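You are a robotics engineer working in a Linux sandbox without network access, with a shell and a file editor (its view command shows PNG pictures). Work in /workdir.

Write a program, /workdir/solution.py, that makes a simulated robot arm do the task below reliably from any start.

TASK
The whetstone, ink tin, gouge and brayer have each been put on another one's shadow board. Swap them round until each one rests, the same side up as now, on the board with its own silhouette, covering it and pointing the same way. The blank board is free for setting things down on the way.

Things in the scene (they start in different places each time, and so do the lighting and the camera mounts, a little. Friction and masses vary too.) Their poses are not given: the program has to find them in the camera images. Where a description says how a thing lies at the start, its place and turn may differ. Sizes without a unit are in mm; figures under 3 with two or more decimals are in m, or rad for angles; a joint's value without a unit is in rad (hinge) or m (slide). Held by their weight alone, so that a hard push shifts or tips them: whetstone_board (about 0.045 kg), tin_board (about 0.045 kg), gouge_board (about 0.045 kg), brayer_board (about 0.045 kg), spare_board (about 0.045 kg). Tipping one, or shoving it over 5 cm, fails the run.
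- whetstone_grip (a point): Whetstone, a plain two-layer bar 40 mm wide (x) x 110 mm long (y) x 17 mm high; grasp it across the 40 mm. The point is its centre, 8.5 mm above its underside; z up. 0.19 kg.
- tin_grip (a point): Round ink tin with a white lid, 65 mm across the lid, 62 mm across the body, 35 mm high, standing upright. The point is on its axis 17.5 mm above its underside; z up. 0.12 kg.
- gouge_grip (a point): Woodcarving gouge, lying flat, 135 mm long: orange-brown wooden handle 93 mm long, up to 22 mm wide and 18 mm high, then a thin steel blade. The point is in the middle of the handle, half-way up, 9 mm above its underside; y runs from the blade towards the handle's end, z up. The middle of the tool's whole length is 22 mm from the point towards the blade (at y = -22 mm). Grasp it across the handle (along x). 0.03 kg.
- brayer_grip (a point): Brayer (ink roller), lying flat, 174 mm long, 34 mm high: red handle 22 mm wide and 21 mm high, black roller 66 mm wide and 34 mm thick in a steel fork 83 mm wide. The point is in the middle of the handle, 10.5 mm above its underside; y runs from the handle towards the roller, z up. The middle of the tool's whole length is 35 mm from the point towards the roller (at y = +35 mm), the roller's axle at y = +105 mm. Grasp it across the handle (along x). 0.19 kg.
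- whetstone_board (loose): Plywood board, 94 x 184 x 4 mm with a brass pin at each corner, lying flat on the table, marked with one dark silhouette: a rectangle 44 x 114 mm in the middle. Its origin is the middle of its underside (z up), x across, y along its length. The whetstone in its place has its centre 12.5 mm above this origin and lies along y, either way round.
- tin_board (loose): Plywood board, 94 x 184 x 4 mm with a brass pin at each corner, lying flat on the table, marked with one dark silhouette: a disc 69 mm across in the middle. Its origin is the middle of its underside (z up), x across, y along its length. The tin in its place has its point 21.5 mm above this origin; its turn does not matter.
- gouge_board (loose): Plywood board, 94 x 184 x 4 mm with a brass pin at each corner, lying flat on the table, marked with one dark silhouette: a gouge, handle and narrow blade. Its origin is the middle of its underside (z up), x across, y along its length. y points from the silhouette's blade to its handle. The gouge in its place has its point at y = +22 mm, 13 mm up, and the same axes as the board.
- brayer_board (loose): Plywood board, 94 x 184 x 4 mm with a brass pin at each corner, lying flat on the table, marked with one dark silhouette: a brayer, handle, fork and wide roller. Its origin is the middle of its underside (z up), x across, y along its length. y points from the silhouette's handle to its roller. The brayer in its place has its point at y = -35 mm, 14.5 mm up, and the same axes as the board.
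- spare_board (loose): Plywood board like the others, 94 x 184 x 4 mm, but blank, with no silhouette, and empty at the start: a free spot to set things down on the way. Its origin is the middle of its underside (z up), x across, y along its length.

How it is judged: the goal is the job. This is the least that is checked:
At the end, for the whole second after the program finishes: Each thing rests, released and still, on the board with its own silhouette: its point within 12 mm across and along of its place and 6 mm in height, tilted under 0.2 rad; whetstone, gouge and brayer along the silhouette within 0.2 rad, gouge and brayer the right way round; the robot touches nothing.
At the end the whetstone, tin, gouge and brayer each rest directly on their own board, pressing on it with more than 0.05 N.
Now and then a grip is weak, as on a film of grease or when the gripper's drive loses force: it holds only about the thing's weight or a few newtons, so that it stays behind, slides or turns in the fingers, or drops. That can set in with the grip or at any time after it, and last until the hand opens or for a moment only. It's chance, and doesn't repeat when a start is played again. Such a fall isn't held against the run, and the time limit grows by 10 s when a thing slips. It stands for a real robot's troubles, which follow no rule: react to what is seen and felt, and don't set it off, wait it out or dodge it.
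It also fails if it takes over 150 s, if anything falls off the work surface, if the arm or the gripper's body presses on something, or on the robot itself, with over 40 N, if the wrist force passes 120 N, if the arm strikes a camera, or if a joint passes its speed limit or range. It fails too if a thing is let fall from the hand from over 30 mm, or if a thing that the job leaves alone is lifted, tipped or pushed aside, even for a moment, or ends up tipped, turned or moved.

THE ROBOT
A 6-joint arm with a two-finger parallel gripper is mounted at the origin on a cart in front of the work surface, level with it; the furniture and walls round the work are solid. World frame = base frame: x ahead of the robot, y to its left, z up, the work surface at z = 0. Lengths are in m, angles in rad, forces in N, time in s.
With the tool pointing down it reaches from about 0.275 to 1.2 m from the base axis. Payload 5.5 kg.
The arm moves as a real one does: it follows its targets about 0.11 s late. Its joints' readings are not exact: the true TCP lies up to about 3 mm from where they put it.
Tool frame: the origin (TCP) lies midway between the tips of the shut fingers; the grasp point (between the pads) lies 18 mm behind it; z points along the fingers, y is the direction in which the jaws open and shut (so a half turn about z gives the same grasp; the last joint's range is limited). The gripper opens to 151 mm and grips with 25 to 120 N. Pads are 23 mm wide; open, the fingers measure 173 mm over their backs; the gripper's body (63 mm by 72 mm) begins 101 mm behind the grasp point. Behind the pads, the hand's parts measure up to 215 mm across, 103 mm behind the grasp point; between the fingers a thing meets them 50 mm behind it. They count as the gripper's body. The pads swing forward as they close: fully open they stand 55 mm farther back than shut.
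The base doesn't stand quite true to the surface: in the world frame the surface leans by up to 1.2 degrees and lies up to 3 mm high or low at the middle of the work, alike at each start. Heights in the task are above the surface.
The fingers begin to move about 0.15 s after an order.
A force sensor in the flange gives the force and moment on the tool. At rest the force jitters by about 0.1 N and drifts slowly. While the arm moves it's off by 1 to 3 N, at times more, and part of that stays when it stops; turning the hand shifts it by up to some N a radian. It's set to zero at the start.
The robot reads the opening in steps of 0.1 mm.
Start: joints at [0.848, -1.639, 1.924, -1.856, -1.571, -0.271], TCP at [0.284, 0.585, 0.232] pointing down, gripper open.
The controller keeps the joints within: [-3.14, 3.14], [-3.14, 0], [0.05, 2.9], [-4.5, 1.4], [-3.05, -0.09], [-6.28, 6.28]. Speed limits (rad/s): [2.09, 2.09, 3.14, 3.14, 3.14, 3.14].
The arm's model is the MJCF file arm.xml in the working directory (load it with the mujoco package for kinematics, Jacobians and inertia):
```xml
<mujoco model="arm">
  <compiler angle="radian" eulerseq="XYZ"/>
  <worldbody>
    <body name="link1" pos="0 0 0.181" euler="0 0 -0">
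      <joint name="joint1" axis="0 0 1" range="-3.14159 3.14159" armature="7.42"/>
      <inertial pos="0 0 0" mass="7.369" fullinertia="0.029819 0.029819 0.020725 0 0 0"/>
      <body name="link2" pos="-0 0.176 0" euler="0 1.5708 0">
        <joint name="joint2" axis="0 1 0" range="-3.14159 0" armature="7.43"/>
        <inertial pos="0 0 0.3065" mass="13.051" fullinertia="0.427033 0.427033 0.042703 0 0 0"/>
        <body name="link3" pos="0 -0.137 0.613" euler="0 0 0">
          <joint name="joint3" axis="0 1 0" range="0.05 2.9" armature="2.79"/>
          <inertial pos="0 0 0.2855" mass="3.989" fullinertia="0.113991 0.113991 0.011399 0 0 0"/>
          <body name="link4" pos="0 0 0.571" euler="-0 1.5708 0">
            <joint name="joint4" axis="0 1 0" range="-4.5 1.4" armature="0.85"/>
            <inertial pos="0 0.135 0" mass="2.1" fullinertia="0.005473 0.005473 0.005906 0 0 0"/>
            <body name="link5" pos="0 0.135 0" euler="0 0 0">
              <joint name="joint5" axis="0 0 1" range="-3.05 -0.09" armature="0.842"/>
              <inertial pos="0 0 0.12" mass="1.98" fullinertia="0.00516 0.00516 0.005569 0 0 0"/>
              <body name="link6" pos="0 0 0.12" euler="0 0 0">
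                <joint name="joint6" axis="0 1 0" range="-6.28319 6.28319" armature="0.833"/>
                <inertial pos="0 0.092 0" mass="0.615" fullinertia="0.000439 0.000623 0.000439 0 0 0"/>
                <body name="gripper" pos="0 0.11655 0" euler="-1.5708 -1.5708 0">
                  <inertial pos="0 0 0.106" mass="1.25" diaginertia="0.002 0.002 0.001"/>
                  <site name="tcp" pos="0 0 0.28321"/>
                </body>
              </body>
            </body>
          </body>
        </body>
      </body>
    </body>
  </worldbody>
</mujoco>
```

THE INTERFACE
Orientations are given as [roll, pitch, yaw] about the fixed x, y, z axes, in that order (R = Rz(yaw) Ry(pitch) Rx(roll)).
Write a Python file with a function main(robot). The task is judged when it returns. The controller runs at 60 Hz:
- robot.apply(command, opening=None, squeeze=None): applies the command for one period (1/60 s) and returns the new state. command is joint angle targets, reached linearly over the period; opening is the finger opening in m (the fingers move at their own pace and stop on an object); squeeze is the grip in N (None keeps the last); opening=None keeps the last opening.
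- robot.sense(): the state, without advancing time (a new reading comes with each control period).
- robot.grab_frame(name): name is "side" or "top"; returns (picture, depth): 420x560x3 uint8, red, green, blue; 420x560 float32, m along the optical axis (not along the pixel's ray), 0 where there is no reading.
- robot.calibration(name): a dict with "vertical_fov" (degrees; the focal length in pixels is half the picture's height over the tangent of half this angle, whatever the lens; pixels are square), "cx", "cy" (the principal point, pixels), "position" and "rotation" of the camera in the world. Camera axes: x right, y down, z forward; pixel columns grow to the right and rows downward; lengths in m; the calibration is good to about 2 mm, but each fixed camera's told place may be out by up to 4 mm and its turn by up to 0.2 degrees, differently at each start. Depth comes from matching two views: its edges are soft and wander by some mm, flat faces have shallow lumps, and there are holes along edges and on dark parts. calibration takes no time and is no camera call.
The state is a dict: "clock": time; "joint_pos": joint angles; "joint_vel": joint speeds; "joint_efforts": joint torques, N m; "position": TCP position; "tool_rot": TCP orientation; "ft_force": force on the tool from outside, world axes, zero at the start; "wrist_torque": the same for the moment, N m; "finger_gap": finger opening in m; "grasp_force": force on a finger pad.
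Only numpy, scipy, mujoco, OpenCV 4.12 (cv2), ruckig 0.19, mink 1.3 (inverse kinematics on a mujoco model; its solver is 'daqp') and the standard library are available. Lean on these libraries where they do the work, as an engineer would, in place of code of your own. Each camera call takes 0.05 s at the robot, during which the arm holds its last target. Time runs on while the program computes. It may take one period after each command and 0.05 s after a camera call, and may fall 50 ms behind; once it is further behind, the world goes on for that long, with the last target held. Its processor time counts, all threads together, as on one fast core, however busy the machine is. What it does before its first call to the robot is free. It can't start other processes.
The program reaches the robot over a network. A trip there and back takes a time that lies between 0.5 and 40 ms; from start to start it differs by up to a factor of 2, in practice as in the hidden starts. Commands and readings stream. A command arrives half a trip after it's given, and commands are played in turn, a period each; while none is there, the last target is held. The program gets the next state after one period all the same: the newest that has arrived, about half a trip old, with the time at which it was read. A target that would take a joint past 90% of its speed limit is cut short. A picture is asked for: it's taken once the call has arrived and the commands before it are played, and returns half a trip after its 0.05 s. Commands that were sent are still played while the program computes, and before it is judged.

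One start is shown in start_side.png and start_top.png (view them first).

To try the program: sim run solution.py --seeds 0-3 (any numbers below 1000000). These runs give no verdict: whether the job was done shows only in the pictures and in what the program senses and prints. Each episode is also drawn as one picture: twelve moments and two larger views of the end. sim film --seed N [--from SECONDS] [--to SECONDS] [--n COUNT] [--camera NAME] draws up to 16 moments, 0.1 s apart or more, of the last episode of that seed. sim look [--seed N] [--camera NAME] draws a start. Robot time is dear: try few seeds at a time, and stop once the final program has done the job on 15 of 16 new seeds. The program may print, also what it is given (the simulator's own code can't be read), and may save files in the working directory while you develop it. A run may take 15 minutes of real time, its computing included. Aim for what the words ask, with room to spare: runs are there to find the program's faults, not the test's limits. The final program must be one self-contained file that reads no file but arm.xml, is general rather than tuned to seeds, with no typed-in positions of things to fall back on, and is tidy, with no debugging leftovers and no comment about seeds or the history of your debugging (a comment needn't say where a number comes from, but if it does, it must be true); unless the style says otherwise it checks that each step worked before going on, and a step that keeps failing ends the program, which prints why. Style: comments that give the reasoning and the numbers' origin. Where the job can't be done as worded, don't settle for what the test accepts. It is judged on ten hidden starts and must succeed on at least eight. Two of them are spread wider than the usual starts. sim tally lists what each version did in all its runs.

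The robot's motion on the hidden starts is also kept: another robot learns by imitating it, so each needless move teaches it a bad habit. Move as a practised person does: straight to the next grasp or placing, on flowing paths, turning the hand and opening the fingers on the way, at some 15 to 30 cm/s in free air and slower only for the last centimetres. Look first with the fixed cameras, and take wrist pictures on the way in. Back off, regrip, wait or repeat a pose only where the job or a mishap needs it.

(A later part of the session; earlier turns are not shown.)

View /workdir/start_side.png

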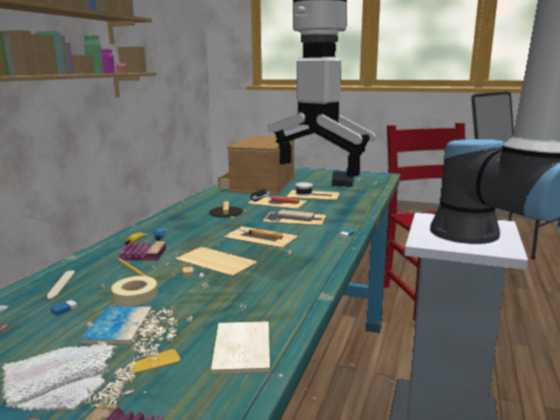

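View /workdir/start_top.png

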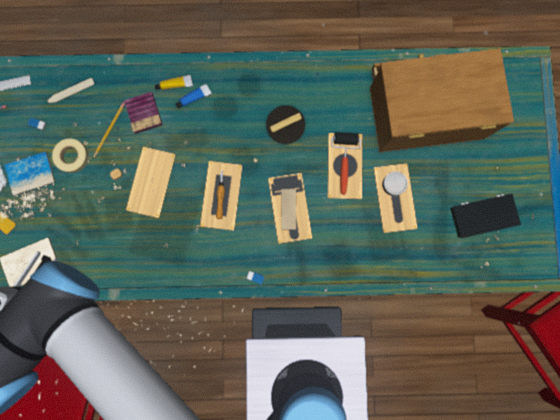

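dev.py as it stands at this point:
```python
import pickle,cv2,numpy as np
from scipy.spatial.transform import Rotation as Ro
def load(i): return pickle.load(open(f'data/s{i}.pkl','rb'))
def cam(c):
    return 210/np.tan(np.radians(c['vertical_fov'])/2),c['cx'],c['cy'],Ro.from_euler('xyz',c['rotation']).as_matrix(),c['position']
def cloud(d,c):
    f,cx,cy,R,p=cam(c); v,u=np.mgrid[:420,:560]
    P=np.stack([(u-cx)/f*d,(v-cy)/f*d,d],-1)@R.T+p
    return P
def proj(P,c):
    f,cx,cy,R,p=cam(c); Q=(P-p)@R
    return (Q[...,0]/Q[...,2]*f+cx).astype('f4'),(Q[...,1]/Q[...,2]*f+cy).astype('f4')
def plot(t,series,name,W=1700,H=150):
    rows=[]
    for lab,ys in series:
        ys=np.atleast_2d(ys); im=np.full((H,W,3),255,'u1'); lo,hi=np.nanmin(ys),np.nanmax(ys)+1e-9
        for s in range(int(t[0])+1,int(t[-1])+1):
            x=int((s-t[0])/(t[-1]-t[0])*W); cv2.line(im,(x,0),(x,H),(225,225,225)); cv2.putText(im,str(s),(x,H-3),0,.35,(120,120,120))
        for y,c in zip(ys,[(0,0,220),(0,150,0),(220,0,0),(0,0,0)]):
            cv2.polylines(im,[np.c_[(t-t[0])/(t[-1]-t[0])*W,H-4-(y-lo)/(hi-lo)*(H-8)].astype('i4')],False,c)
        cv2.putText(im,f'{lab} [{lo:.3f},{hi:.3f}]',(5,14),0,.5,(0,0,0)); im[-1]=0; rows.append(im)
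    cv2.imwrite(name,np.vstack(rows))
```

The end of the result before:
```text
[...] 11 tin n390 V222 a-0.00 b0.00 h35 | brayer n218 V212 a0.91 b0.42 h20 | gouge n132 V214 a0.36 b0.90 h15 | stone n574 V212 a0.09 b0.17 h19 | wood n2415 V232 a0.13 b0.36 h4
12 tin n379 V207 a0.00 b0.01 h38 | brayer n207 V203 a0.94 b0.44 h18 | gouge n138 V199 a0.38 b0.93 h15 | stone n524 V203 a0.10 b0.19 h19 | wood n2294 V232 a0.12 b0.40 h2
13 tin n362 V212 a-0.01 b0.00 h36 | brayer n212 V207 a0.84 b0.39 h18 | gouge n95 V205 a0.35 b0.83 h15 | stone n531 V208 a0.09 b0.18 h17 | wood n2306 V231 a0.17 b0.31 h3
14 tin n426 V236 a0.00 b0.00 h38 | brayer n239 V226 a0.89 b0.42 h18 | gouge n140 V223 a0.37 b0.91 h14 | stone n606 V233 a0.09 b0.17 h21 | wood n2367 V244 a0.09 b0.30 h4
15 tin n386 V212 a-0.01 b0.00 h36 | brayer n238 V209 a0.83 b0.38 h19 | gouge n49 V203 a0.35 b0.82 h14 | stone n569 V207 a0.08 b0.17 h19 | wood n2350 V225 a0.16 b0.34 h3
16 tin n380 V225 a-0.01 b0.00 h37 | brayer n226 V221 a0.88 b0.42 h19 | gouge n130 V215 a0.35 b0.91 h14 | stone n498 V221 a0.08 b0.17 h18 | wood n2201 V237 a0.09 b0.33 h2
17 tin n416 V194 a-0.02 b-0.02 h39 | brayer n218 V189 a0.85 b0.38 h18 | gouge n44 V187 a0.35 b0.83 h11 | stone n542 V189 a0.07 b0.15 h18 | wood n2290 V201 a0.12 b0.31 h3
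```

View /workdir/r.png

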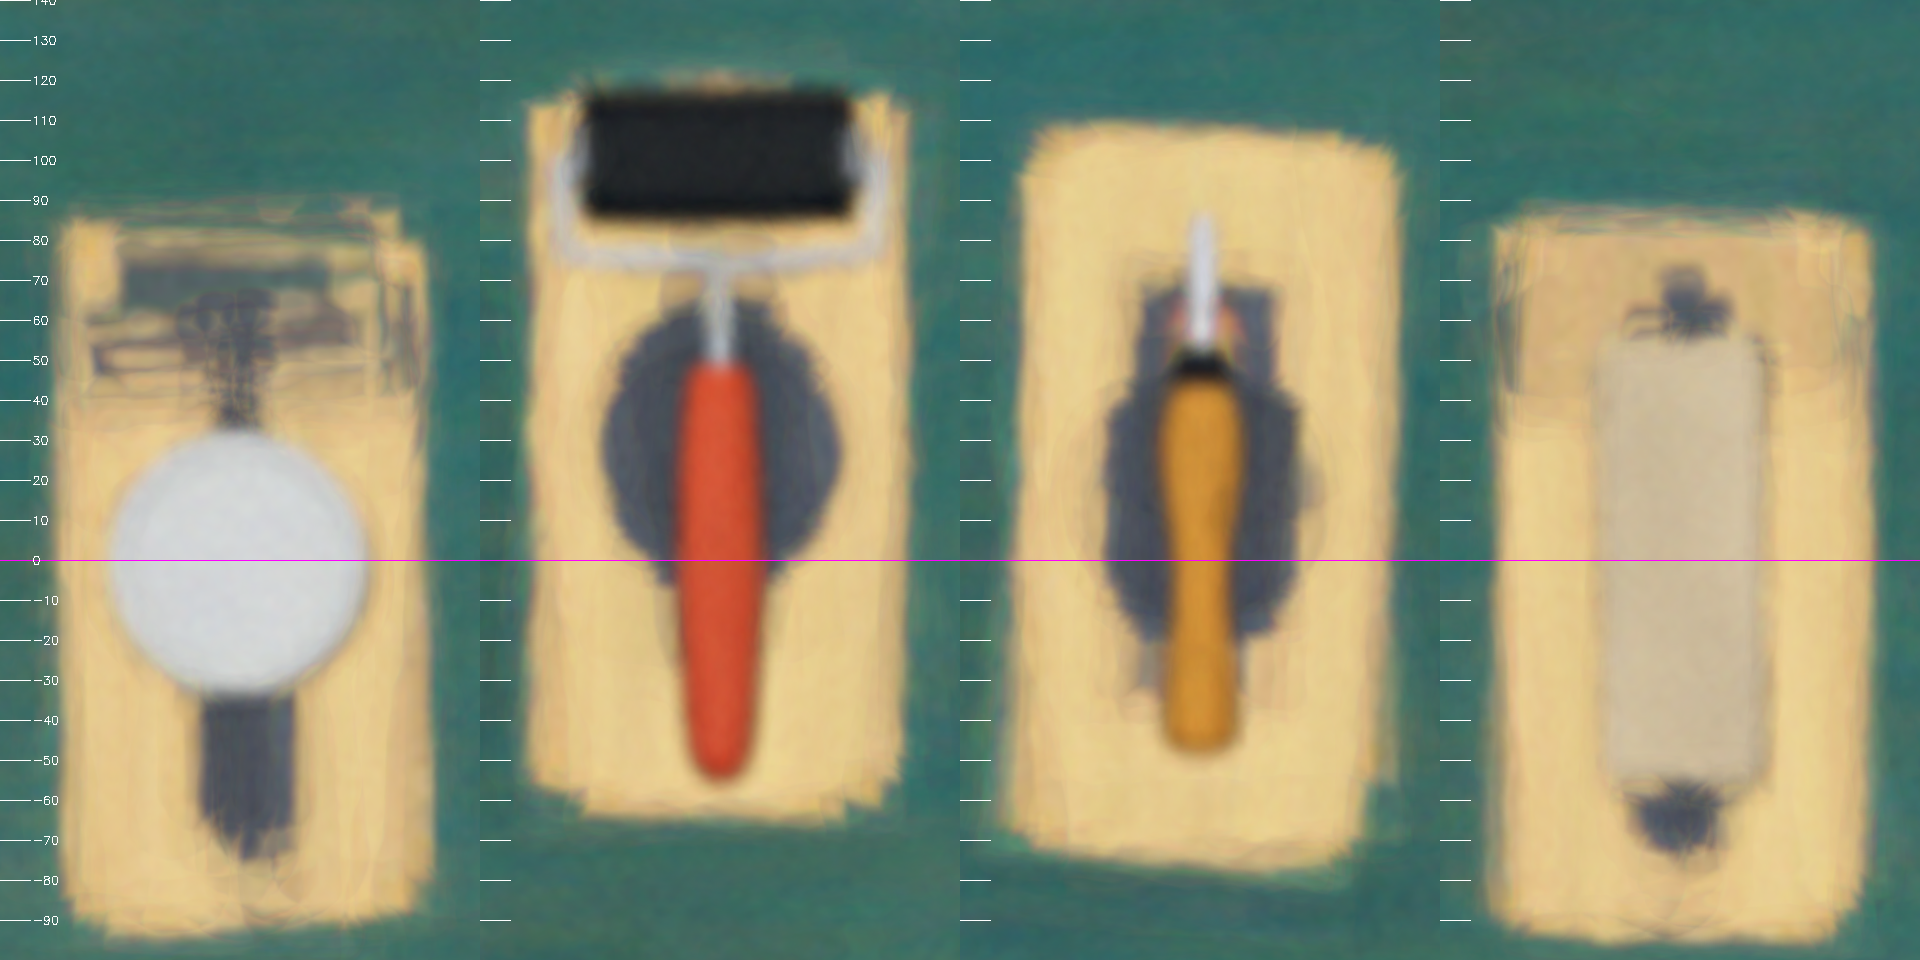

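```bash
cd /workdir; cat > solution.py <<'E'
"""Put the whetstone, ink tin, gouge and brayer back on their own shadow boards.

The top camera finds the boards and the things. A small search picks the order of moves with the
least travel, using the blank board to break each ring of swaps. Further pictures are taken while
the fingers shut or open, when the arm stands still anyway; they check the earlier moves. The
wrist sensor ends each set-down and, with the finger gap, tells when a thing slips.

A flat pose is (x, y, heading); the heading is the direction of the body's y axis, "along".
A hand pose is (x, y, z, heading) of the TCP, pointing down, with the jaws across the heading.
"""
from collections import Counter, deque
from dataclasses import dataclass
from functools import cached_property

import cv2
import mink
import mujoco
import numpy as np
import ruckig
from scipy.optimize import least_squares, linear_sum_assignment
from scipy.spatial.transform import Rotation

cv2.setNumThreads(1)  # all threads' time counts, so more of them gain nothing

DT = 1 / 60
MM = 1e-3

# The rig. The surface is off by the same amount at each start, and the camera reads its height
# only to some 7 mm, too coarse for an 18 mm handle. So its height, as the joints read it, was
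# touched off once with the shut fingertips. Its lean is measured at each start.
MIDDLE = np.array([0.5, 0.0])
SURFACE_HEIGHT = 2.8 * MM
NEAREST_X = 0.30  # keeps every straight path outside the arm's 0.275 m inner reach

BOARD_HALF = np.array([92, 47]) * MM  # along, across
BOARD_THICK = 4 * MM
SPARE = "spare"

PAD_HALF = 11.5 * MM
FINGER_THICK = 11 * MM  # (173 mm over the backs - 151 mm opening) / 2
FINGER_LINK = 80 * MM   # the swing radius that gives the stated 55 mm at full opening
SQUEEZE, LEAST_SQUEEZE = 50.0, 25.0

# Speed, acceleration and jerk limits.
TRAVEL = (0.28, 0.7, 4.0)
RISE = (0.18, 0.8, 6.0)
FALL = (0.16, 0.5, 2.5)
TURN = (1.3, 3.0, 15.0)
CREEP = 10 * MM    # fingertips on the table peaked at 3 N per mm/s, so this stays near 30 N at worst
TOUCH_FORCE = 6.0  # twice the sensor's error in motion

# A thing is moved again if it is further than this from its place; the job allows 12 mm, 0.2 rad.
GOOD_SHIFT, GOOD_TURN = 7 * MM, 0.12
MOST_TRIES = 6     # per thing; it takes two without mishap if it goes by the blank board
LAST_START = 138.0  # a move and its check take under 12 s of the 150 s


class Failure(Exception):
    """The job can't be carried on."""


# ---------------------------------------------------------------- flat geometry

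def wrap(angle, period=2 * np.pi):
    return (angle + period / 2) % period - period / 2


def axes(heading):
    """Rows: the unit vectors along and across."""
    c, s = np.cos(heading), np.sin(heading)
    return np.array([[c, s], [-s, c]])


def to_world(pose, local):
    return pose[:2] + np.asarray(local) @ axes(pose[2])


def to_local(pose, points):
    return (points - pose[:2]) @ axes(pose[2]).T


def ahead(pose, distance):
    return np.r_[to_world(pose, (distance, 0)), pose[2]]


def grid(along, across):
    return np.stack(np.meshgrid(along, across, indexing="ij"), axis=-1)


def on_board(board, points, margin=0.0):
    return (np.abs(to_local(board, points)) < BOARD_HALF + margin).all(axis=-1)


@dataclass(frozen=True, eq=False)
class Kind:
    """A thing's measures, from the task's text; the outlines' details are read from pictures."""
    outline: np.ndarray  # rows: distance along from its point, half width there
    top: float
    patch: tuple         # length, mean width and height of the coloured patch it is known by
    place: float         # where its point belongs along its board
    symmetry: float      # the least turn that leaves it the same; 0 if round
    width: float         # between the pads
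    grips: tuple         # spots along it to grasp, best first
    tips: float          # the fingertips' height above its underside in the grasp

    def covers(self, local, margin=0.0):
        along, half = self.outline
        return ((local[..., 0] > along[0] - margin) & (local[..., 0] < along[-1] + margin)
                & (np.abs(local[..., 1]) < np.interp(local[..., 0], along, half) + margin))

    @cached_property
    def dots(self):
        """Points that fill the outline, under 10 mm apart: too close for a finger to fit between."""
        along = np.linspace(self.outline[0, 0], self.outline[0, -1], 20)
        dots = grid(along, np.linspace(-1, 1, 10))
        dots[..., 1] *= np.interp(along, *self.outline)[:, None]
        return dots.reshape(-1, 2)


_ARC = np.linspace(np.pi, 0, 17)
KINDS = {
    "whetstone": Kind(np.array([[-55, 55], [20, 20]]) * MM, top=17 * MM,
                      patch=(110 * MM, 40 * MM, 17 * MM), place=0.0, symmetry=np.pi,
                      width=40 * MM, grips=(0.0, 0.02, -0.02), tips=4 * MM),
    "tin": Kind(32.5 * MM * np.array([np.cos(_ARC), np.sin(_ARC)]), top=35 * MM,
                patch=(65 * MM, 51 * MM, 35 * MM), place=0.0, symmetry=0.0,
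                width=65 * MM, grips=(0.0,), tips=8 * MM),
    "gouge": Kind(np.array([[-89.5, -55, -45, 38, 45.5], [4, 4, 11, 11, 6]]) * MM, top=18 * MM,
                  patch=(93 * MM, 17 * MM, 11 * MM), place=22 * MM, symmetry=2 * np.pi,
                  width=22 * MM, grips=(0.0, -0.025, 0.025), tips=3.5 * MM),
    # The roller is the heavy end, so the handle is taken near its front.
    "brayer": Kind(np.array([[-52, -40, 52, 53, 74, 75, 108, 109, 122],
                             [6, 11, 11, 3, 3, 41.5, 41.5, 33, 33]]) * MM, top=34 * MM,
                   patch=(104 * MM, 19 * MM, 13 * MM), place=-35 * MM, symmetry=2 * np.pi,
                   width=22 * MM, grips=(0.03, 0.015, 0.0), tips=4 * MM),
}


# ---------------------------------------------------------------- seeing

class Camera:
    """The top camera's geometry, and the work surface under it."""

    def __init__(self, robot, depth):
        calibration = robot.calibration("top")
        self.shape = depth.shape
        self.focal = self.shape[0] / 2 / np.tan(np.radians(calibration["vertical_fov"]) / 2)
        self.centre = np.array([calibration["cx"], calibration["cy"]])
        self.position = np.asarray(calibration["position"])
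        self.rotation = Rotation.from_euler("xyz", calibration["rotation"]).as_matrix()
        rows, columns = np.indices(self.shape)
        slopes = (np.dstack([columns, rows]) - self.centre) / self.focal
        self.rays = slopes @ self.rotation[:, :2].T + self.rotation[:, 2]

        points = (self.position + self.rays * depth[..., None])[::4, ::4].reshape(-1, 3)
        points = points[np.linalg.norm(points[:, :2] - MIDDLE, axis=1) < 0.7]
        terms = np.c_[points[:, :2] - MIDDLE, np.ones(len(points))]
        plane = np.zeros(3)
        for band in (25 * MM, 12 * MM, 8 * MM):  # down to twice the depth noise
            near = np.abs(terms @ plane - points[:, 2]) < band
            plane = np.linalg.lstsq(terms[near], points[near, 2], rcond=None)[0]
        self.lean = plane[:2]
        # Heights count from the plane as this camera reads it, so that its own errors cancel.
        self.altitude = self.position[2] - plane[2] - (self.position[:2] - MIDDLE) @ self.lean
        self.climb = (self.rays[..., 2] - self.rays[..., :2] @ self.lean).astype(np.float32)

    def surface(self, xy):
        return SURFACE_HEIGHT + (xy - MIDDLE) @ self.lean

    def project(self, points):
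        """The pixels of world points, and the pixels per metre at each."""
        seen = (points - self.position) @ self.rotation
        scale = self.focal / seen[..., 2:]
        return seen[..., :2] * scale + self.centre, scale[..., 0]

    def sample(self, layer, xy, height):
        """A picture layer's values at a 2-D array of points that lie at a height above the surface."""
        pixels, _ = self.project(np.dstack([xy, self.surface(xy) + height]))
        return cv2.remap(layer.astype(np.float32, copy=False), pixels.astype(np.float32), None,
                         cv2.INTER_LINEAR)

    def locate(self, pixels, height):
        """Where the pixels' rays are at a height above the surface."""
        drop = self.surface(self.position[:2]) + height - self.position[2]
        return self.position[:2] + self.rays[pixels][:, :2] * (drop / self.climb[pixels])[:, None]

    def shadow(self, limbs):
        """The pixels hidden by limbs, each given as two end points and a radius."""
        mask = np.zeros(self.shape, np.uint8)
        for start, end, radius in limbs:
            pixels, scale = self.project(np.array([start, end]))
            cv2.line(mask, *pixels.round().astype(int).tolist(), 1, int(2 * radius * scale.max()))
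        return mask


class View:
    """One picture, read by colour ratios, which change little with the lighting.

    Measured (log red/green, log green/blue): plywood (0.12, 0.34), whetstone (0.09, 0.18),
    lid and steel (0, 0), gouge handle (0.36, 0.9), brayer handle (0.9, 0.4); the table is green.
    The limits lie about half-way between a colour and those that can border on it.
    """

    def __init__(self, camera, picture, depth):
        self.camera = camera
        red, green, blue = cv2.split(cv2.GaussianBlur(picture.astype(np.float32) + 5, (3, 3), 0.6))
        self.light = red
        self.redness = np.log(red / green)
        self.yellowness = np.log(green / blue)
        # A hole in the depth comes out as high as the camera, and so counts as hidden.
        self.height = cv2.medianBlur(np.float32(camera.altitude) + camera.climb * depth, 5)
        self.hidden = cv2.dilate((self.height > 0.09).astype(np.float32), np.ones((5, 5)))
        self.table = ((self.yellowness - self.redness > 0.3) & (self.redness < 0)).astype(np.float32)
        self.plywood = ((red > 120) & (self.redness > 0) & (self.redness < 0.27)
                        & (self.yellowness > 0.22) & (self.yellowness < 0.6)
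                        & (np.abs(self.height - BOARD_THICK) < 10 * MM))
        if not self.plywood.any():
            raise Failure("no plywood is in sight")
        self.wood_light = np.median(red[self.plywood])
        self.wood_yellowness = np.median(self.yellowness[self.plywood])

    def find_boards(self):
        """Five boards, by matching a plywood rim with none outside it; the middle may be covered."""
        cell = 4 * MM
        spots = grid(np.arange(0.2, 1.0, cell), np.arange(-0.75, 0.75, cell))
        wood = self.camera.sample(self.plywood, spots, BOARD_THICK)
        window = grid(*[np.arange(-28, 29) * cell] * 2)
        headings = np.radians(np.arange(-90, 90, 6))
        scores = []
        for heading in headings:
            outside = (np.abs(window @ axes(heading).T) - BOARD_HALF).max(axis=-1)
            rim, ring = (outside < 0) & (outside > -0.016), (outside > 0) & (outside < 0.008)
            kernel = rim / rim.sum() - ring / ring.sum()
            scores.append(cv2.filter2D(wood, -1, kernel.astype(np.float32)))
        score, best = np.max(scores, axis=0), np.argmax(scores, axis=0)
        boards = []
        while len(boards) < 5 and score.max() > 0.3:
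            peak = np.unravel_index(score.argmax(), score.shape)
            guess = np.r_[spots[peak], headings[best[peak]]]
            score[on_board(guess, spots, 0.035)] = 0  # no other board's middle can be this near
            board = self.fit_board(guess)
            if board is not None:
                boards.append(board)
        return boards

    def fit_board(self, guess):
        """The pose that fits the plywood-to-table edges near a guess; None if too few show."""
        normals = np.repeat([[0, 1], [0, -1], [1, 0], [-1, 0]], [20, 20, 10, 10], axis=0)
        spread = np.concatenate([np.linspace(-0.88, 0.88, n) for n in (20, 20, 10, 10)])
        rim = (normals + np.abs(normals[:, ::-1]) * spread[:, None]) * BOARD_HALF
        steps = np.arange(-16, 16, 0.5) * MM
        lines = to_world(guess, rim[:, None] + normals[:, None] * steps[:, None])
        light, table, hidden = (self.camera.sample(layer, lines, BOARD_THICK)
                                for layer in (self.light, self.table, self.hidden))
        # The fall in brightness over 4 mm, where table shows 2 mm further out.
        fall = (light[:, :-12] - light[:, 8:-4]) * (table[:, 12:] > 0.3) * (hidden[:, 4:-8] == 0)
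        found = fall.max(axis=1) > 0.3 * self.wood_light
        edges = lines[np.arange(len(rim)), fall.argmax(axis=1) + 4][found]
        rim, normals = rim[found], normals[found]
        if len(edges) < 20:
            return None
        fit = least_squares(lambda pose: ((to_local(pose, edges) - rim) * normals).sum(axis=1),
                            guess, loss="cauchy", f_scale=MM, x_scale=(1, 1, 10), gtol=None, xtol=1e-4)
        on_ends, on_sides = np.abs(normals[np.abs(fit.fun) < 2 * MM]).sum(axis=0)
        return fit.x if on_ends >= 7 and on_sides >= 18 else None

    def patches(self, name):
        """The pixels that have the thing's colour."""
        if name == "brayer":
            return (self.redness > 0.5) & (self.light > 0.4 * self.wood_light)
        if name == "gouge":
            return ((self.yellowness > 0.6) & (self.redness > 0.2) & (self.redness < 0.55)
                    & (self.light > 0.5 * self.wood_light))
        pale = (self.light > 0.6 * self.wood_light) & (self.redness > -0.1)
        if name == "tin":
            return pale & (np.abs(self.yellowness) < 0.1) & (self.height > 15 * MM)
        return (pale & (self.yellowness > 0.07) & (self.yellowness < self.wood_yellowness - 0.07)
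                & (self.redness < 0.2) & (self.height > 5 * MM))

    def find_thing(self, name, boards):
        """The thing's pose and the height of what it lies on; None unless its patch shows whole."""
        length, width, level = KINDS[name].patch
        mask = self.patches(name) & (self.height < 0.09)
        mask = cv2.morphologyEx(mask.astype(np.uint8), cv2.MORPH_OPEN, np.ones((3, 3)))
        _, labels, stats, _ = cv2.connectedComponentsWithStats(mask)
        pixel = (self.camera.altitude - level) / self.camera.focal
        share = stats[:, cv2.CC_STAT_AREA] * pixel ** 2 / (length * width)
        best, least = None, 1.0
        for label in np.flatnonzero((share > 0.6) & (share < 1.4)):
            pixels = np.nonzero(labels == label)
            # Depth is good to some 4 mm, so it only tells if the thing lies on another one.
            seat = np.percentile(self.height[pixels], 60) - KINDS[name].patch[2]
            raised = seat > BOARD_THICK + 10 * MM
            points = self.camera.locate(pixels, level + (seat if raised else BOARD_THICK))
            x, y = np.linalg.eigh(np.cov(points.T))[1][:, 1]
            pose = np.r_[points.mean(axis=0), np.arctan2(y, x)]
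            back, front = np.percentile(to_local(pose, points)[:, 0], [1, 99])
            pose = ahead(pose, (back + front) / 2)
            misfit = max(abs(front - back + 2 * pixel - length) / (10 * MM), abs(share[label] - 1) / 0.4)
            if (misfit < least and not self.hidden[pixels].any()
                    and any(on_board(board, pose[:2], 0.25) for board in boards)):
                if not raised:
                    seat = BOARD_THICK * any(on_board(board, pose[:2]) for board in boards)
                best, least = (pose, seat), misfit
        if best is not None and KINDS[name].symmetry == 2 * np.pi:
            return self.orient(name, *best)
        return best

    def orient(self, name, pose, seat):
        """Settle which way a handle points: the black roller or the bright blade is at one end."""
        if name == "brayer":
            end = grid(np.linspace(95, 115, 5) * MM, np.linspace(-25, 25, 9) * MM)
        else:
            end = grid(np.linspace(-80, -58, 8) * MM, np.linspace(-4, 4, 5) * MM)
        poses, scores = [pose, pose + (0, 0, np.pi)], []
        for candidate in poses:
            light, yellowness, redness, hidden = (
                self.camera.sample(layer, to_world(candidate, end), seat + KINDS[name].top / 2)
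                for layer in (self.light, self.yellowness, self.redness, self.hidden))
            if name == "brayer":
                match = (light < 0.22 * self.wood_light) & (redness > -0.25)
            else:
                match = (light > 0.5 * self.wood_light) & (yellowness < 0.13) & (redness > -0.15)
            scores.append((match & (hidden == 0)).mean())
        return (poses[np.argmax(scores)], seat) if abs(scores[0] - scores[1]) > 0.15 else None

    def silhouette_misfits(self, board, things):
        """For each silhouette, its count of wrong points and the board's pose that gives fewest."""
        local = grid(np.arange(-88, 89, 2) * MM, np.arange(-42, 43, 2) * MM)
        spots = to_world(board, local)
        light, hidden = (self.camera.sample(layer, spots, BOARD_THICK) for layer in (self.light, self.hidden))
        bare = hidden == 0
        eye = self.camera.position
        for name, pose in things.items():  # a thing hides the board up to where its top is seen
            for height in (0, KINDS[name].top):
                sight = spots + (eye[:2] - spots) * height / eye[2]
                bare &= ~KINDS[name].covers(to_local(pose, sight), 3 * MM)
        ink, wood = bare & (light < 0.5 * self.wood_light), bare & (light > 0.7 * self.wood_light)
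        misfits = {SPARE: (ink.sum(), board)}
        for name, kind in KINDS.items():
            counts = []
            for sign in (1, -1):  # silhouettes are 2 mm larger all round; their very edge is left out
                at = sign * local - (kind.place, 0)
                counts.append((ink & ~kind.covers(at, 4 * MM)).sum() + (wood & kind.covers(at)).sum())
            misfits[name] = (min(counts), board + (0, 0, np.pi * np.argmin(counts)))
        return misfits

    def find_clutter(self, arm_shadow, things):
        """Rows (x, y, height) for all that stands on the table besides the arm and the things."""
        mask = (self.height > 12 * MM) & (self.height < 0.4) & (arm_shadow == 0)
        mask = cv2.morphologyEx(mask.astype(np.uint8), cv2.MORPH_OPEN, np.ones((3, 3)))
        pixels = tuple(3 * index for index in np.nonzero(mask[::3, ::3]))
        points = np.c_[self.camera.locate(pixels, self.height[pixels]), self.height[pixels]]
        for name, pose in things.items():  # the margin takes in the depth's soft edges
            local = to_local(pose, points[:, :2])
            gaps = np.linalg.norm(local[:, None] - KINDS[name].dots[::3], axis=-1).min(axis=1)
            points = points[gaps > 20 * MM]
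        return points


class Scene:
    """Where everything was last seen or put, in the camera's idea of the world frame."""

    def __init__(self, robot, arm):
        self.robot = robot
        picture, depth = robot.grab_frame("top")
        self.camera = Camera(robot, depth)
        view = View(self.camera, picture, depth)
        boards = view.find_boards()
        if len(boards) < 5:
            raise Failure(f"only {len(boards)} of the 5 boards were found")
        self.things, self.seats = {}, {}
        for name in KINDS:
            found = view.find_thing(name, boards)
            if found is None:
                raise Failure(f"the {name} was not found")
            self.things[name], self.seats[name] = found
        names = [*KINDS, SPARE]
        misfits = [view.silhouette_misfits(board, self.things) for board in boards]
        pairs = linear_sum_assignment([[misfit[name][0] for name in names] for misfit in misfits])
        self.boards = {names[j]: misfits[i][names[j]][1] for i, j in zip(*pairs)}
        self.clutter = view.find_clutter(self.camera.shadow(arm.limbs(arm.pose, 0.05)), self.things)
        self.unchecked = set()   # set down, and not seen since
        self.astray = set()      # slipped or perhaps knocked, and not seen since
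        self.released = {}       # name: the hand's flat pose as it let go
        self.sightings = []      # (jaw direction, camera's minus arm's reading in that direction)
        self.offset = np.zeros(2)

    def look(self, in_hand=None, afresh=False):
        """Update all that the arm doesn't hide. Afresh, boards are sought far from their places too."""
        view = View(self.camera, *self.robot.grab_frame("top"))
        guesses = view.find_boards() if afresh else []
        for name, board in self.boards.items():
            near = [guess for guess in guesses if np.linalg.norm(guess[:2] - board[:2]) < 0.05]
            fit = near[0] if near else view.fit_board(board)
            if fit is not None:
                self.boards[name] = np.r_[fit[:2], board[2] + wrap(fit[2] - board[2], np.pi)]
        for name in KINDS:
            found = None if name == in_hand else view.find_thing(name, self.boards.values())
            if found is None:
                continue
            self.things[name], self.seats[name] = found
            self.unchecked.discard(name)
            self.astray.discard(name)
            if name in self.released:
                self.learn_offset(self.released.pop(name), found[0])

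    def learn_offset(self, hand, thing):
        """Camera and arm disagree by some mm. Along a thing this cancels between picking and placing,
        but across it the jaws centre the thing, so where it is then seen shows the disagreement."""
        across = to_local(hand, thing[:2])[1]
        if abs(across) < 13 * MM:  # the stated errors together come to 12 mm at most
            self.sightings.append(np.r_[axes(hand[2])[1], across])
            rows = np.vstack([*self.sightings, 0.25 * np.eye(2, 3)])  # 1 mm sightings, 4 mm prior
            self.offset = np.linalg.lstsq(rows[:, :2], rows[:, 2], rcond=None)[0]

    def place_of(self, name, board):
        """The thing's pose on a board: on its silhouette, or lengthwise on the blank one."""
        kind, pose = KINDS[name], self.boards[board].copy()
        now = self.things[name][2]
        if board == SPARE or kind.symmetry == np.pi:
            pose[2] = now + wrap(pose[2] - now, np.pi)
        return ahead(pose, kind.place)

    def error(self, name):
        """How far the thing is from its place: along, across, turn."""
        place, pose, symmetry = self.place_of(name, name), self.things[name], KINDS[name].symmetry
        return np.r_[to_local(place, pose[:2]), wrap(pose[2] - place[2]) if symmetry else 0.0]

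    def is_home(self, name):
        return (name not in self.astray and self.seats[name] <= BOARD_THICK
                and (np.abs(self.error(name)) < (GOOD_SHIFT, GOOD_SHIFT, GOOD_TURN)).all())

    def dots(self, name):
        return to_world(self.things[name], KINDS[name].dots)

    def obstacles(self, without=None):
        """Rows (x, y, z) of the tops of everything, in the arm's frame."""
        rows = [np.c_[self.dots(name), np.full(len(kind.dots), self.seats[name] + kind.top)]
                for name, kind in KINDS.items() if name != without]
        points = np.vstack([self.clutter, *rows])
        return np.c_[points[:, :2] - self.offset, points[:, 2] + self.camera.surface(points[:, :2])]

    def hand_pose(self, flat, height):
        return np.r_[flat[:2] - self.offset, self.camera.surface(flat[:2]) + height, flat[2]]


# ---------------------------------------------------------------- planning

def next_move(scene, hand_xy):
    """The first (thing, board) of the sequence that sorts everything in the fewest moves and,
    among those, the least travel; None if all is in place."""
    todo = [name for name in KINDS if not scene.is_home(name)]
    if not todo:
        return None
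    places = {(name, board): scene.place_of(name, board) for name in todo for board in (name, SPARE)}
    in_the_way = {move: {other for other in todo if other != move[0] and KINDS[move[0]].covers(
        to_local(place, scene.dots(other)), 6 * MM).any()} for move, place in places.items()}
    on_top = [name for name in todo if scene.seats[name] > BOARD_THICK]

    def best(unmoved, parked, at):
        if not unmoved and parked is None:
            return 0.0, None
        moves = [(name, name) for name in [*unmoved, parked] if name]
        if parked is None:
            moves += [(name, SPARE) for name in unmoved]
        options = [(np.inf, None)]
        for name, board in moves:
            if in_the_way[name, board] & set(unmoved):
                continue
            if name not in on_top and set(on_top) & set(unmoved):
                continue
            start = (places[name, SPARE] if name == parked else scene.things[name])[:2]
            end = places[name, board][:2]
            then_parked = name if board == SPARE else None if name == parked else parked
            rest, _ = best([other for other in unmoved if other != name], then_parked, end)
            travel = np.linalg.norm(start - at) + np.linalg.norm(end - start)
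            options.append((10 + travel + rest, (name, board)))  # 10 m: no saving is worth a move
        return min(options, key=lambda option: option[0])

    move = best(todo, None, hand_xy)[1]
    if move is None:
        raise Failure("the things block each other, and the blank board is not free")
    return move


def swing(opening):
    """How far behind the TCP the fingertips stand at an opening."""
    return FINGER_LINK - np.sqrt(FINGER_LINK ** 2 - (opening / 2) ** 2)


def finger_room(hand, opening, obstacles):
    """The least distance from the open fingers to anything that reaches up to their tips."""
    tall = obstacles[obstacles[:, 2] > hand[2], :2]
    beyond = np.abs(to_local(hand[[0, 1, 3]], tall)) - (PAD_HALF, opening / 2 + FINGER_THICK)
    return beyond.max(axis=1).min(initial=1.0)


def hand_boxes(opening):
    """Rows (back, front, half width, underside above the TCP): the fingers, and the linkage above."""
    return [(-PAD_HALF, PAD_HALF, opening / 2 + FINGER_THICK, 0.0), (-0.036, 0.036, 0.108, 0.068)]


def profile(distance, limits, end_speed=0.0, least_time=0.0):
    """Distances covered, one for each period, in a jerk-limited move from rest."""
    if distance < 0.2 * MM:
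        return np.array([distance])
    order, motion = ruckig.InputParameter(1), ruckig.Trajectory(1)
    order.target_position, order.target_velocity = [distance], [end_speed]
    order.max_velocity, order.max_acceleration, order.max_jerk = ([limit] for limit in limits)
    ruckig.Ruckig(1).calculate(order, motion)
    count = int(np.ceil(max(motion.duration, least_time) / DT))
    return np.array([motion.at_time(t)[0][0] for t in np.linspace(0, motion.duration, count + 1)[1:]])


def arch(start, end, boxes, obstacles, lift, end_speed=0.0):
    """Hand poses from start to end, and the index at which the hand is clear of the start.

    Rising, travelling and falling overlap as far as the obstacles allow, which rounds the path.
    The hand goes up by at least `lift`; the boxes keep 12 mm from everything on the way.
    """
    margin = 12 * MM
    change = end - start
    span = np.linalg.norm(change[:2]) + 1e-9
    share = profile(span, TRAVEL, least_time=DT * len(profile(abs(change[3]), TURN))) / span
    if span < 0.2 * MM:
        share = profile(abs(change[3]) + 1e-9, TURN) / (abs(change[3]) + 1e-9)
    track = start + share[:, None] * change

    low, high = np.sort([start[:2], end[:2]], axis=0)
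    near = obstacles[((obstacles[:, :2] > low - 0.16) & (obstacles[:, :2] < high + 0.16)).all(axis=1)]
    floor = track[:, 2] + margin  # the lowest that the TCP may be at each point of the track
    for i, pose in enumerate(track):
        along, across = to_local(pose[[0, 1, 3]], near[:, :2]).T
        for back, front, half, underside in boxes:
            under = (along > back - margin) & (along < front + margin) & (np.abs(across) < half + margin)
            floor[i] = max(floor[i], near[under, 2].max(initial=-1.0) + margin - underside)
    floor = np.where(floor > track[:, 2] + margin, floor, min(start[2], end[2]) + margin)
    sweep = span + 0.1 * abs(change[3])  # how far the ends of a carried thing move
    leaving, arriving = share * sweep > 1.5 * MM, (1 - share) * sweep > 1.5 * MM
    top = max(floor[leaving & arriving].max(initial=-1.0) + 3 * MM, min(start[2], end[2]) + lift,
              start[2], end[2])

    rise, fall = profile(top - start[2], RISE), profile(top - end[2], FALL, end_speed)
    ticks = np.flatnonzero(leaving & arriving)
    set_off = (np.searchsorted(start[2] + rise, floor[ticks]) - ticks).max(initial=0)
    descend = (set_off + ticks - np.searchsorted(fall, top - floor[ticks]) + 1).max(initial=0)
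    descend = max(descend, set_off + len(share) - len(fall), len(rise) - 8)
    clock = np.arange(max(descend + len(fall), len(rise)))

    def played(values, delay):
        return np.interp(clock, delay + np.arange(len(values)), values, left=0.0)

    path = start + played(share, set_off)[:, None] * change
    path[:, 2] = start[2] + played(rise, 0) - played(fall, descend)
    return path, set_off


def descent(pose, depth):
    """Hand poses that creep straight down."""
    return pose - np.outer(np.arange(1, depth / (CREEP * DT) + 1) * CREEP * DT, (0, 0, 1, 0))


# ---------------------------------------------------------------- moving

class Arm:
    """Streams hand poses to the robot and keeps the latest readings."""

    def __init__(self, robot):
        self.robot = robot
        self.model = mujoco.MjModel.from_xml_path("arm.xml")
        self.task = mink.FrameTask("tcp", "site", position_cost=1.0, orientation_cost=1.0)
        self.joints, self.trial = mink.Configuration(self.model), mink.Configuration(self.model)
        self.state = robot.sense()
        self.joints.update(self.state["joint_pos"])
        self.pose = np.r_[self.state["position"], self.state["tool_rot"][2]]
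        self.opening, self.squeeze = self.gap, SQUEEZE
        self.pushes = deque([0.0], maxlen=24)

    @property
    def gap(self):
        return self.state["finger_gap"]

    def solve(self, joints, pose):
        """One Newton step, which is enough from one period to the next."""
        turn = mink.SO3.from_rpy_radians(np.pi, 0.0, pose[3])
        self.task.set_target(mink.SE3.from_rotation_and_translation(turn, pose[:3]))
        joints.integrate_inplace(mink.solve_ik(joints, [self.task], DT, "daqp", damping=1e-6), DT)

    def limbs(self, pose, margin):
        """The arm at a hand pose as rods (start, end, radius); the radii are read from pictures."""
        self.trial.update(self.joints.q)
        for share in (0.35, 0.7, 1.0, 1.0):
            self.solve(self.trial, self.pose + share * (pose - self.pose))
        at = {name: self.trial.data.body(name).xpos.copy()
              for name in ("link2", "link3", "link4", "link5", "link6")}
        knuckle = np.r_[axes(pose[3])[1] * 0.06, 0.0]
        palm = pose[:3] + (0, 0, 0.1)
        rods = [(pose[:3], palm, 0.05), (palm - knuckle, palm + knuckle, 0.03), (palm, at["link6"], 0.04),
                (at["link6"], at["link5"], 0.06), (at["link5"], at["link4"], 0.06),
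                (at["link4"], at["link3"], 0.06), (at["link3"], at["link2"], 0.08)]
        return [(start, end, radius + margin) for start, end, radius in rods]

    def step(self, pose=None):
        if pose is not None:
            self.pose = pose.copy()
            self.solve(self.joints, pose)
        self.state = self.robot.apply(self.joints.q.copy(), self.opening, self.squeeze)
        self.pushes.append(self.state["ft_force"][2])

    def wait(self, done, seconds):
        for _ in range(round(seconds / DT)):
            if done():
                return True
            self.step()
        return False

    def touched(self):
        """An upward push beyond the sensor's level over the last 0.4 s."""
        return self.pushes[-1] - np.median(self.pushes) > TOUCH_FORCE

    def halt(self):
        """The targets run ahead of the arm, so they are taken back to where it is."""
        self.step(np.r_[self.state["position"], self.pose[3]])

    def brake(self, path):
        """Come to rest along the remaining path within 0.3 s."""
        for index in np.cumsum(np.linspace(1, 0, 18)) - 1:
            self.step(np.array([np.interp(index, np.arange(len(path)), column) for column in path.T]))


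@dataclass
class Grasp:
    hand: np.ndarray  # the hand's pose as the fingers shut
    opening: float    # on the way in
    along: float      # where along the thing
    twist: float      # the hand's heading less the thing's
    tips: float       # the fingertips' height above the thing's underside


class Sorter:
    def __init__(self, robot):
        self.arm = Arm(robot)
        self.scene = Scene(robot, self.arm)
        self.tries = Counter()

    def run(self):
        arm, scene = self.arm, self.scene
        while True:
            move = next_move(scene, arm.pose[:2])
            unseen = scene.astray or (scene.unchecked if move is None else scene.unchecked & {move[0]})
            if unseen:
                self.inspect(set(unseen))
            elif move is None:
                return
            else:
                self.transfer(*move)

    def transfer(self, name, board):
        arm, scene = self.arm, self.scene
        self.tries[name] += 1
        if self.tries[name] > MOST_TRIES:
            raise Failure(f"the {name} is still not in its place after {MOST_TRIES} tries")
        if arm.state["clock"] > LAST_START:
            raise Failure("time has run out")
        grasp = self.choose_grasp(name, board)
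        trouble = self.pick(name, grasp) or self.carry(name, board, grasp)
        if trouble:
            print(f"{arm.state['clock']:.1f} s: the {name} {trouble}")
            scene.astray.add(name)
        self.release(name)

    def choose_grasp(self, name, board):
        """The grasp nearest to the usual one that leaves the fingers room at both ends of the move."""
        scene, kind = self.scene, KINDS[name]
        pose, place, seat = scene.things[name], scene.place_of(name, board), scene.seats[name]
        obstacles = scene.obstacles(without=name)
        # Room on each side of the thing: for all the stated errors, less once the offset is known.
        side = 11 * MM if scene.sightings else 15 * MM
        if kind.symmetry:
            spots = [(along, ahead(pose, along), ahead(place, along), 0.2 * abs(along - kind.grips[0]))
                     for along in kind.grips]
        else:
            spots = [(0.0, np.r_[pose[:2], place[2] + turn], place + (0, 0, turn), 4 * MM * abs(turn))
                     for turn in np.radians(np.arange(-90, 90, 15))]
        options = []
        for along, start, end, cost in spots:
            # Of the two equal ways round, the one that keeps the wrist nearest to mid-range.
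            turn = wrap(end[2] - start[2])
            start[2] = wrap(start[2] + turn / 2, np.pi) - turn / 2
            by_board = any(on_board(flat, start[:2], kind.width / 2 + side + FINGER_THICK)
                           for flat in scene.boards.values())
            tips = max(kind.tips, by_board * BOARD_THICK + 2 * MM - seat)
            hand = scene.hand_pose(start, seat + tips - swing(kind.width))
            there = scene.hand_pose(end, BOARD_THICK + tips - swing(kind.width))
            for clear in (side, side - 4 * MM):
                opening = kind.width + 2 * clear
                room = min(finger_room(hand, opening, obstacles) + side - clear,
                           finger_room(there, kind.width + 12 * MM, obstacles))
                crowding = 3 * max(0.0, side - room) + 2 * (side - clear)
                options.append((cost + crowding, Grasp(hand, opening, along, start[2] - pose[2], tips)))
        return min(options, key=lambda option: option[0])[1]

    def reach(self, pose, opening):
        """Move the empty hand, setting the fingers on the way. False if it met something."""
        arm = self.arm
        boxes = hand_boxes(max(opening, min(arm.opening, 0.1)))
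        path, clear = arch(arm.pose, pose, boxes, self.scene.obstacles(), lift=30 * MM)
        for i, target in enumerate(path):
            if i == clear:
                arm.opening = opening
            arm.step(target)
            if i > clear and arm.touched():
                arm.halt()
                return False
        return True

    def pick(self, name, grasp):
        """Take hold of the thing. Returns what went wrong, if anything."""
        arm = self.arm
        if not self.reach(grasp.hand, grasp.opening):
            return "could not be reached: the fingers met something"
        arm.opening, arm.squeeze = 0.0, SQUEEZE
        arm.step()
        self.scene.look(in_hand=name)
        arm.wait(lambda: arm.state["grasp_force"] > 0.7 * SQUEEZE or arm.gap < 5 * MM, 0.8)
        if not -10 * MM < arm.gap - KINDS[name].width < 5 * MM:
            return f"was missed: the fingers stopped {arm.gap / MM:.0f} mm apart"
        return None

    def carry(self, name, board, grasp):
        """Carry the thing to the board and set it down. Returns what went wrong, if anything."""
        arm, scene, kind = self.arm, self.scene, KINDS[name]
        place = scene.place_of(name, board)
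        end = scene.hand_pose(ahead(place, grasp.along), BOARD_THICK + grasp.tips - swing(kind.width))
        end[3] = arm.pose[3] + wrap(place[2] + grasp.twist - arm.pose[3]) * bool(kind.symmetry)
        along = (kind.outline[0, [0, -1]] - grasp.along) * (np.sign(np.cos(grasp.twist)) if kind.symmetry else 1)
        load = (along.min(), along.max(), kind.outline[1].max(), swing(kind.width) - grasp.tips)
        above = end + (0, 0, 2.5 * MM, 0)  # the lean is good to 0.2 degrees: 2.5 mm over 0.7 m
        path, _ = arch(arm.pose, above, [load, *hand_boxes(kind.width)], scene.obstacles(without=name),
                       lift=30 * MM, end_speed=CREEP)
        path = np.vstack([path, descent(above, 8 * MM)])
        held = arm.gap
        for i, target in enumerate(path):
            arm.step(target)
            if arm.gap < held - 8 * MM:
                scene.things[name] = np.r_[arm.state["position"][:2], scene.things[name][2]]
                arm.brake(path[i:])
                return "slipped out of the fingers"
            if i > 20 and arm.touched():
                arm.halt()
                break
        scene.things[name], scene.seats[name] = place, BOARD_THICK
        scene.unchecked.add(name)
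        scene.released[name] = arm.pose[[0, 1, 3]]
        return None

    def release(self, name):
        arm = self.arm
        held = arm.gap
        arm.opening = max(arm.opening, held + 12 * MM)
        arm.step()
        self.scene.look(in_hand=name)
        if not arm.wait(lambda: arm.gap > min(held + 2 * MM, arm.opening - MM), 1.5):
            raise Failure("the fingers don't open")

    def inspect(self, names):
        """Draw the hand aside, no further than it takes to see these things, and look."""
        arm, scene = self.arm, self.scene
        for spread in (0.0, 0.08, 0.2):
            doubt = spread + 0.03 * bool(scene.astray)
            spots = np.vstack([scene.dots(name)[::7] + shift for name in names
                               for shift in doubt * np.vstack([np.eye(2), -np.eye(2)])])
            self.reach(self.viewpoint(spots), arm.opening)
            arm.wait(lambda: np.abs(arm.state["joint_vel"]).max() < 0.1, 0.3)
            scene.look(afresh=bool(scene.astray))
            names &= scene.astray | scene.unchecked
            if not names:
                return
        raise Failure(f"the {' and '.join(sorted(names))} can't be seen lying the right side up")

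    def viewpoint(self, spots):
        """The nearest hand pose from which the arm hides none of the spots, or else the fewest."""
        arm, camera = self.arm, self.scene.camera
        obstacles = self.scene.obstacles()
        options = []
        for distance in (0.1, 0.15, 0.2, 0.27, 0.35, 0.5):
            for direction in np.radians([180, -135, 135, -90, 90]):
                xy = arm.pose[:2] + distance * axes(direction)[0]
                xy[0] = max(xy[0], NEAREST_X)
                around = obstacles[np.linalg.norm(obstacles[:, :2] - xy, axis=1) < 0.13, 2]
                pose = np.r_[xy, max(0.09, around.max(initial=0.0) + 0.03), arm.pose[3]]
                hidden = camera.sample(camera.shadow(arm.limbs(pose, 0.01)), spots[None], 0.02).sum()
                if hidden == 0:
                    return pose
                options.append((hidden, pose))
        return min(options, key=lambda option: option[0])[1]


def main(robot):
    try:
        sorter = Sorter(robot)
        sorter.run()
    except Failure as reason:
        print(f"Stopped: {reason}.")
        return
    for name in KINDS:
        along, across, turn = sorter.scene.error(name)
        print(f"{name}: in place to {along / MM:+.1f} mm along, {across / MM:+.1f} mm across, {turn:+.2f} rad")
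E
cat > off.py <<'E'
from dev import *
import solution as S, time, sys
np.set_printoptions(precision=3,suppress=True,linewidth=200)
class Fake:
    def __init__(s,D): s.D=D;s.k=0
    def sense(s): return s.D['s']
    def calibration(s,n): return s.D[n+'_cal']
    def grab_frame(s,n): s.k+=1; return s.D[n][(s.k-1)%3]
def draw(sc,im,k=3):
    o=cv2.resize(im[...,::-1],None,fx=k,fy=k,interpolation=cv2.INTER_CUBIC)
    px=lambda xy,h:((sc.camera.project(np.c_[xy,sc.camera.surface(xy)+h])[0]+.5)*k-.5).round().astype('i4')
    for n,b in sc.boards.items():
        cv2.polylines(o,[px(S.to_world(b,S.BOARD_HALF*np.array([[1,1],[1,-1],[-1,-1],[-1,1]])),.004)],True,(255,0,255))
        cv2.putText(o,n[:5],px(S.to_world(b,[[.105,.03]]),0)[0].tolist(),0,.5,(255,255,255))
    for n,p in sc.things.items():
        a,h=S.KINDS[n].outline
        cv2.polylines(o,[px(S.to_world(p,np.r_[np.c_[a,h],np.c_[a,-h][::-1]]),.004+S.KINDS[n].patch[2])],True,(255,0,0))
    for p in px(sc.clutter[:,:2],sc.clutter[:,2]): cv2.circle(o,p.tolist(),1,(0,0,255))
    return o
if __name__=='__main__':
    ims=[]
    for i in range(18):
        D=load(i);r=Fake(D);arm=S.Arm(r);t=time.process_time()
        try: sc=S.Scene(r,arm)
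        except S.Failure as e: print(i,e);continue
        t1=time.process_time();a={**{k+'b':v for k,v in sc.boards.items()},**sc.things};ims.append(draw(sc,D['top'][0][0],2)[160:600,160:960])
        sc.astray=set(S.KINDS);sc.look();t2=time.process_time();b={**{k+'b':v for k,v in sc.boards.items()},**sc.things}
        d=np.array([np.r_[(a[k]-b[k])[:2]*1e3,S.wrap((a[k]-b[k])[2],np.pi)*(k!='tin')] for k in a])
        m=S.next_move(sc,arm.pose[:2]);t3=time.process_time()
        print(i,'t %.2f %.3f %.3f'%(t1-t,t2-t1,t3-t2),sc.camera.lean*1e3,abs(d).max(0),sc.astray,m,len(sc.clutter),[round(float(x)*1e3) for x in sc.seats.values()])
    while len(ims)<18: ims.append(ims[0]*0)
    for k in range(3): cv2.imwrite(f'm{k}.png',np.vstack([np.hstack(ims[6*k+2*r:6*k+2*r+2]) for r in range(3)]))
E
python off.py
```

```text
0 t 0.38 0.058 0.002 [-6.447 -5.407] [0.556 0.38  0.033] set() ('brayer', 'spare') 1874 [4, 4, 4, 4]
1 t 0.40 0.056 0.002 [-6.734 -2.837] [1.027 0.32  0.005] set() ('tin', 'spare') 1855 [4, 4, 4, 4]
2 t 0.37 0.078 0.002 [-4.182 -3.98 ] [1.24  0.239 0.004] set() ('whetstone', 'spare') 1871 [4, 4, 4, 4]
3 t 0.37 0.058 0.004 [-7.363 -7.691] [0.283 0.696 0.007] set() ('whetstone', 'spare') 1873 [4, 4, 4, 4]
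4 t 0.40 0.052 0.002 [-6.622 -4.036] [1.202 1.311 0.006] set() ('brayer', 'spare') 1866 [4, 4, 4, 4]
5 t 0.36 0.060 0.002 [-5.784 -4.587] [0.383 0.226 0.008] set() ('brayer', 'spare') 1778 [4, 4, 4, 4]
6 t 0.40 0.059 0.002 [-4.334 -6.832] [0.24  0.512 0.009] set() ('gouge', 'spare') 1873 [4, 4, 4, 4]
7 t 0.37 0.049 0.002 [-3.984 -6.055] [0.33  0.716 0.004] set() ('tin', 'spare') 1880 [4, 4, 4, 4]
8 t 0.35 0.049 0.002 [-6.09  -6.563] [0.317 0.182 0.004] set() ('brayer', 'spare') 1776 [4, 4, 4, 4]
9 t 0.32 0.054 0.002 [-4.311 -5.485] [0.517 0.145 0.005] set() ('tin', 'spare') 1870 [4, 4, 4, 4]
10 t 0.35 0.050 0.002 [-6.402 -1.338] [0.808 0.419 0.008] set() ('tin', 'spare') 1832 [4, 4, 4, 4]
11 t 0.33 0.048 0.002 [-7.875 -6.023] [0.221 0.991 0.002] set() ('whetstone', 'spare') 1890 [4, 4, 4, 4]
12 t 0.36 0.054 0.002 [-4.993 -2.764] [0.906 0.696 0.004] set() ('brayer', 'spare') 1810 [4, 4, 4, 4]
13 t 0.36 0.050 0.002 [-1.45  -4.072] [0.282 0.281 0.01 ] set() ('brayer', 'spare') 1927 [4, 4, 4, 4]
14 t 0.31 0.052 0.002 [-6.87  -5.312] [0.211 0.263 0.004] set() ('gouge', 'spare') 1849 [4, 4, 4, 4]
15 t 0.38 0.058 0.002 [-6.524 -3.054] [0.279 0.104 0.005] set() ('gouge', 'spare') 1916 [4, 4, 4, 4]
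16 t 0.40 0.063 0.002 [-6.316 -6.82 ] [0.498 0.2   0.004] set() ('gouge', 'spare') 1816 [4, 4, 4, 4]
17 t 0.36 0.053 0.003 [-6.712 -5.088] [0.152 0.137 0.007] set() ('brayer', 'spare') 1879 [4, 4, 4, 4]
```

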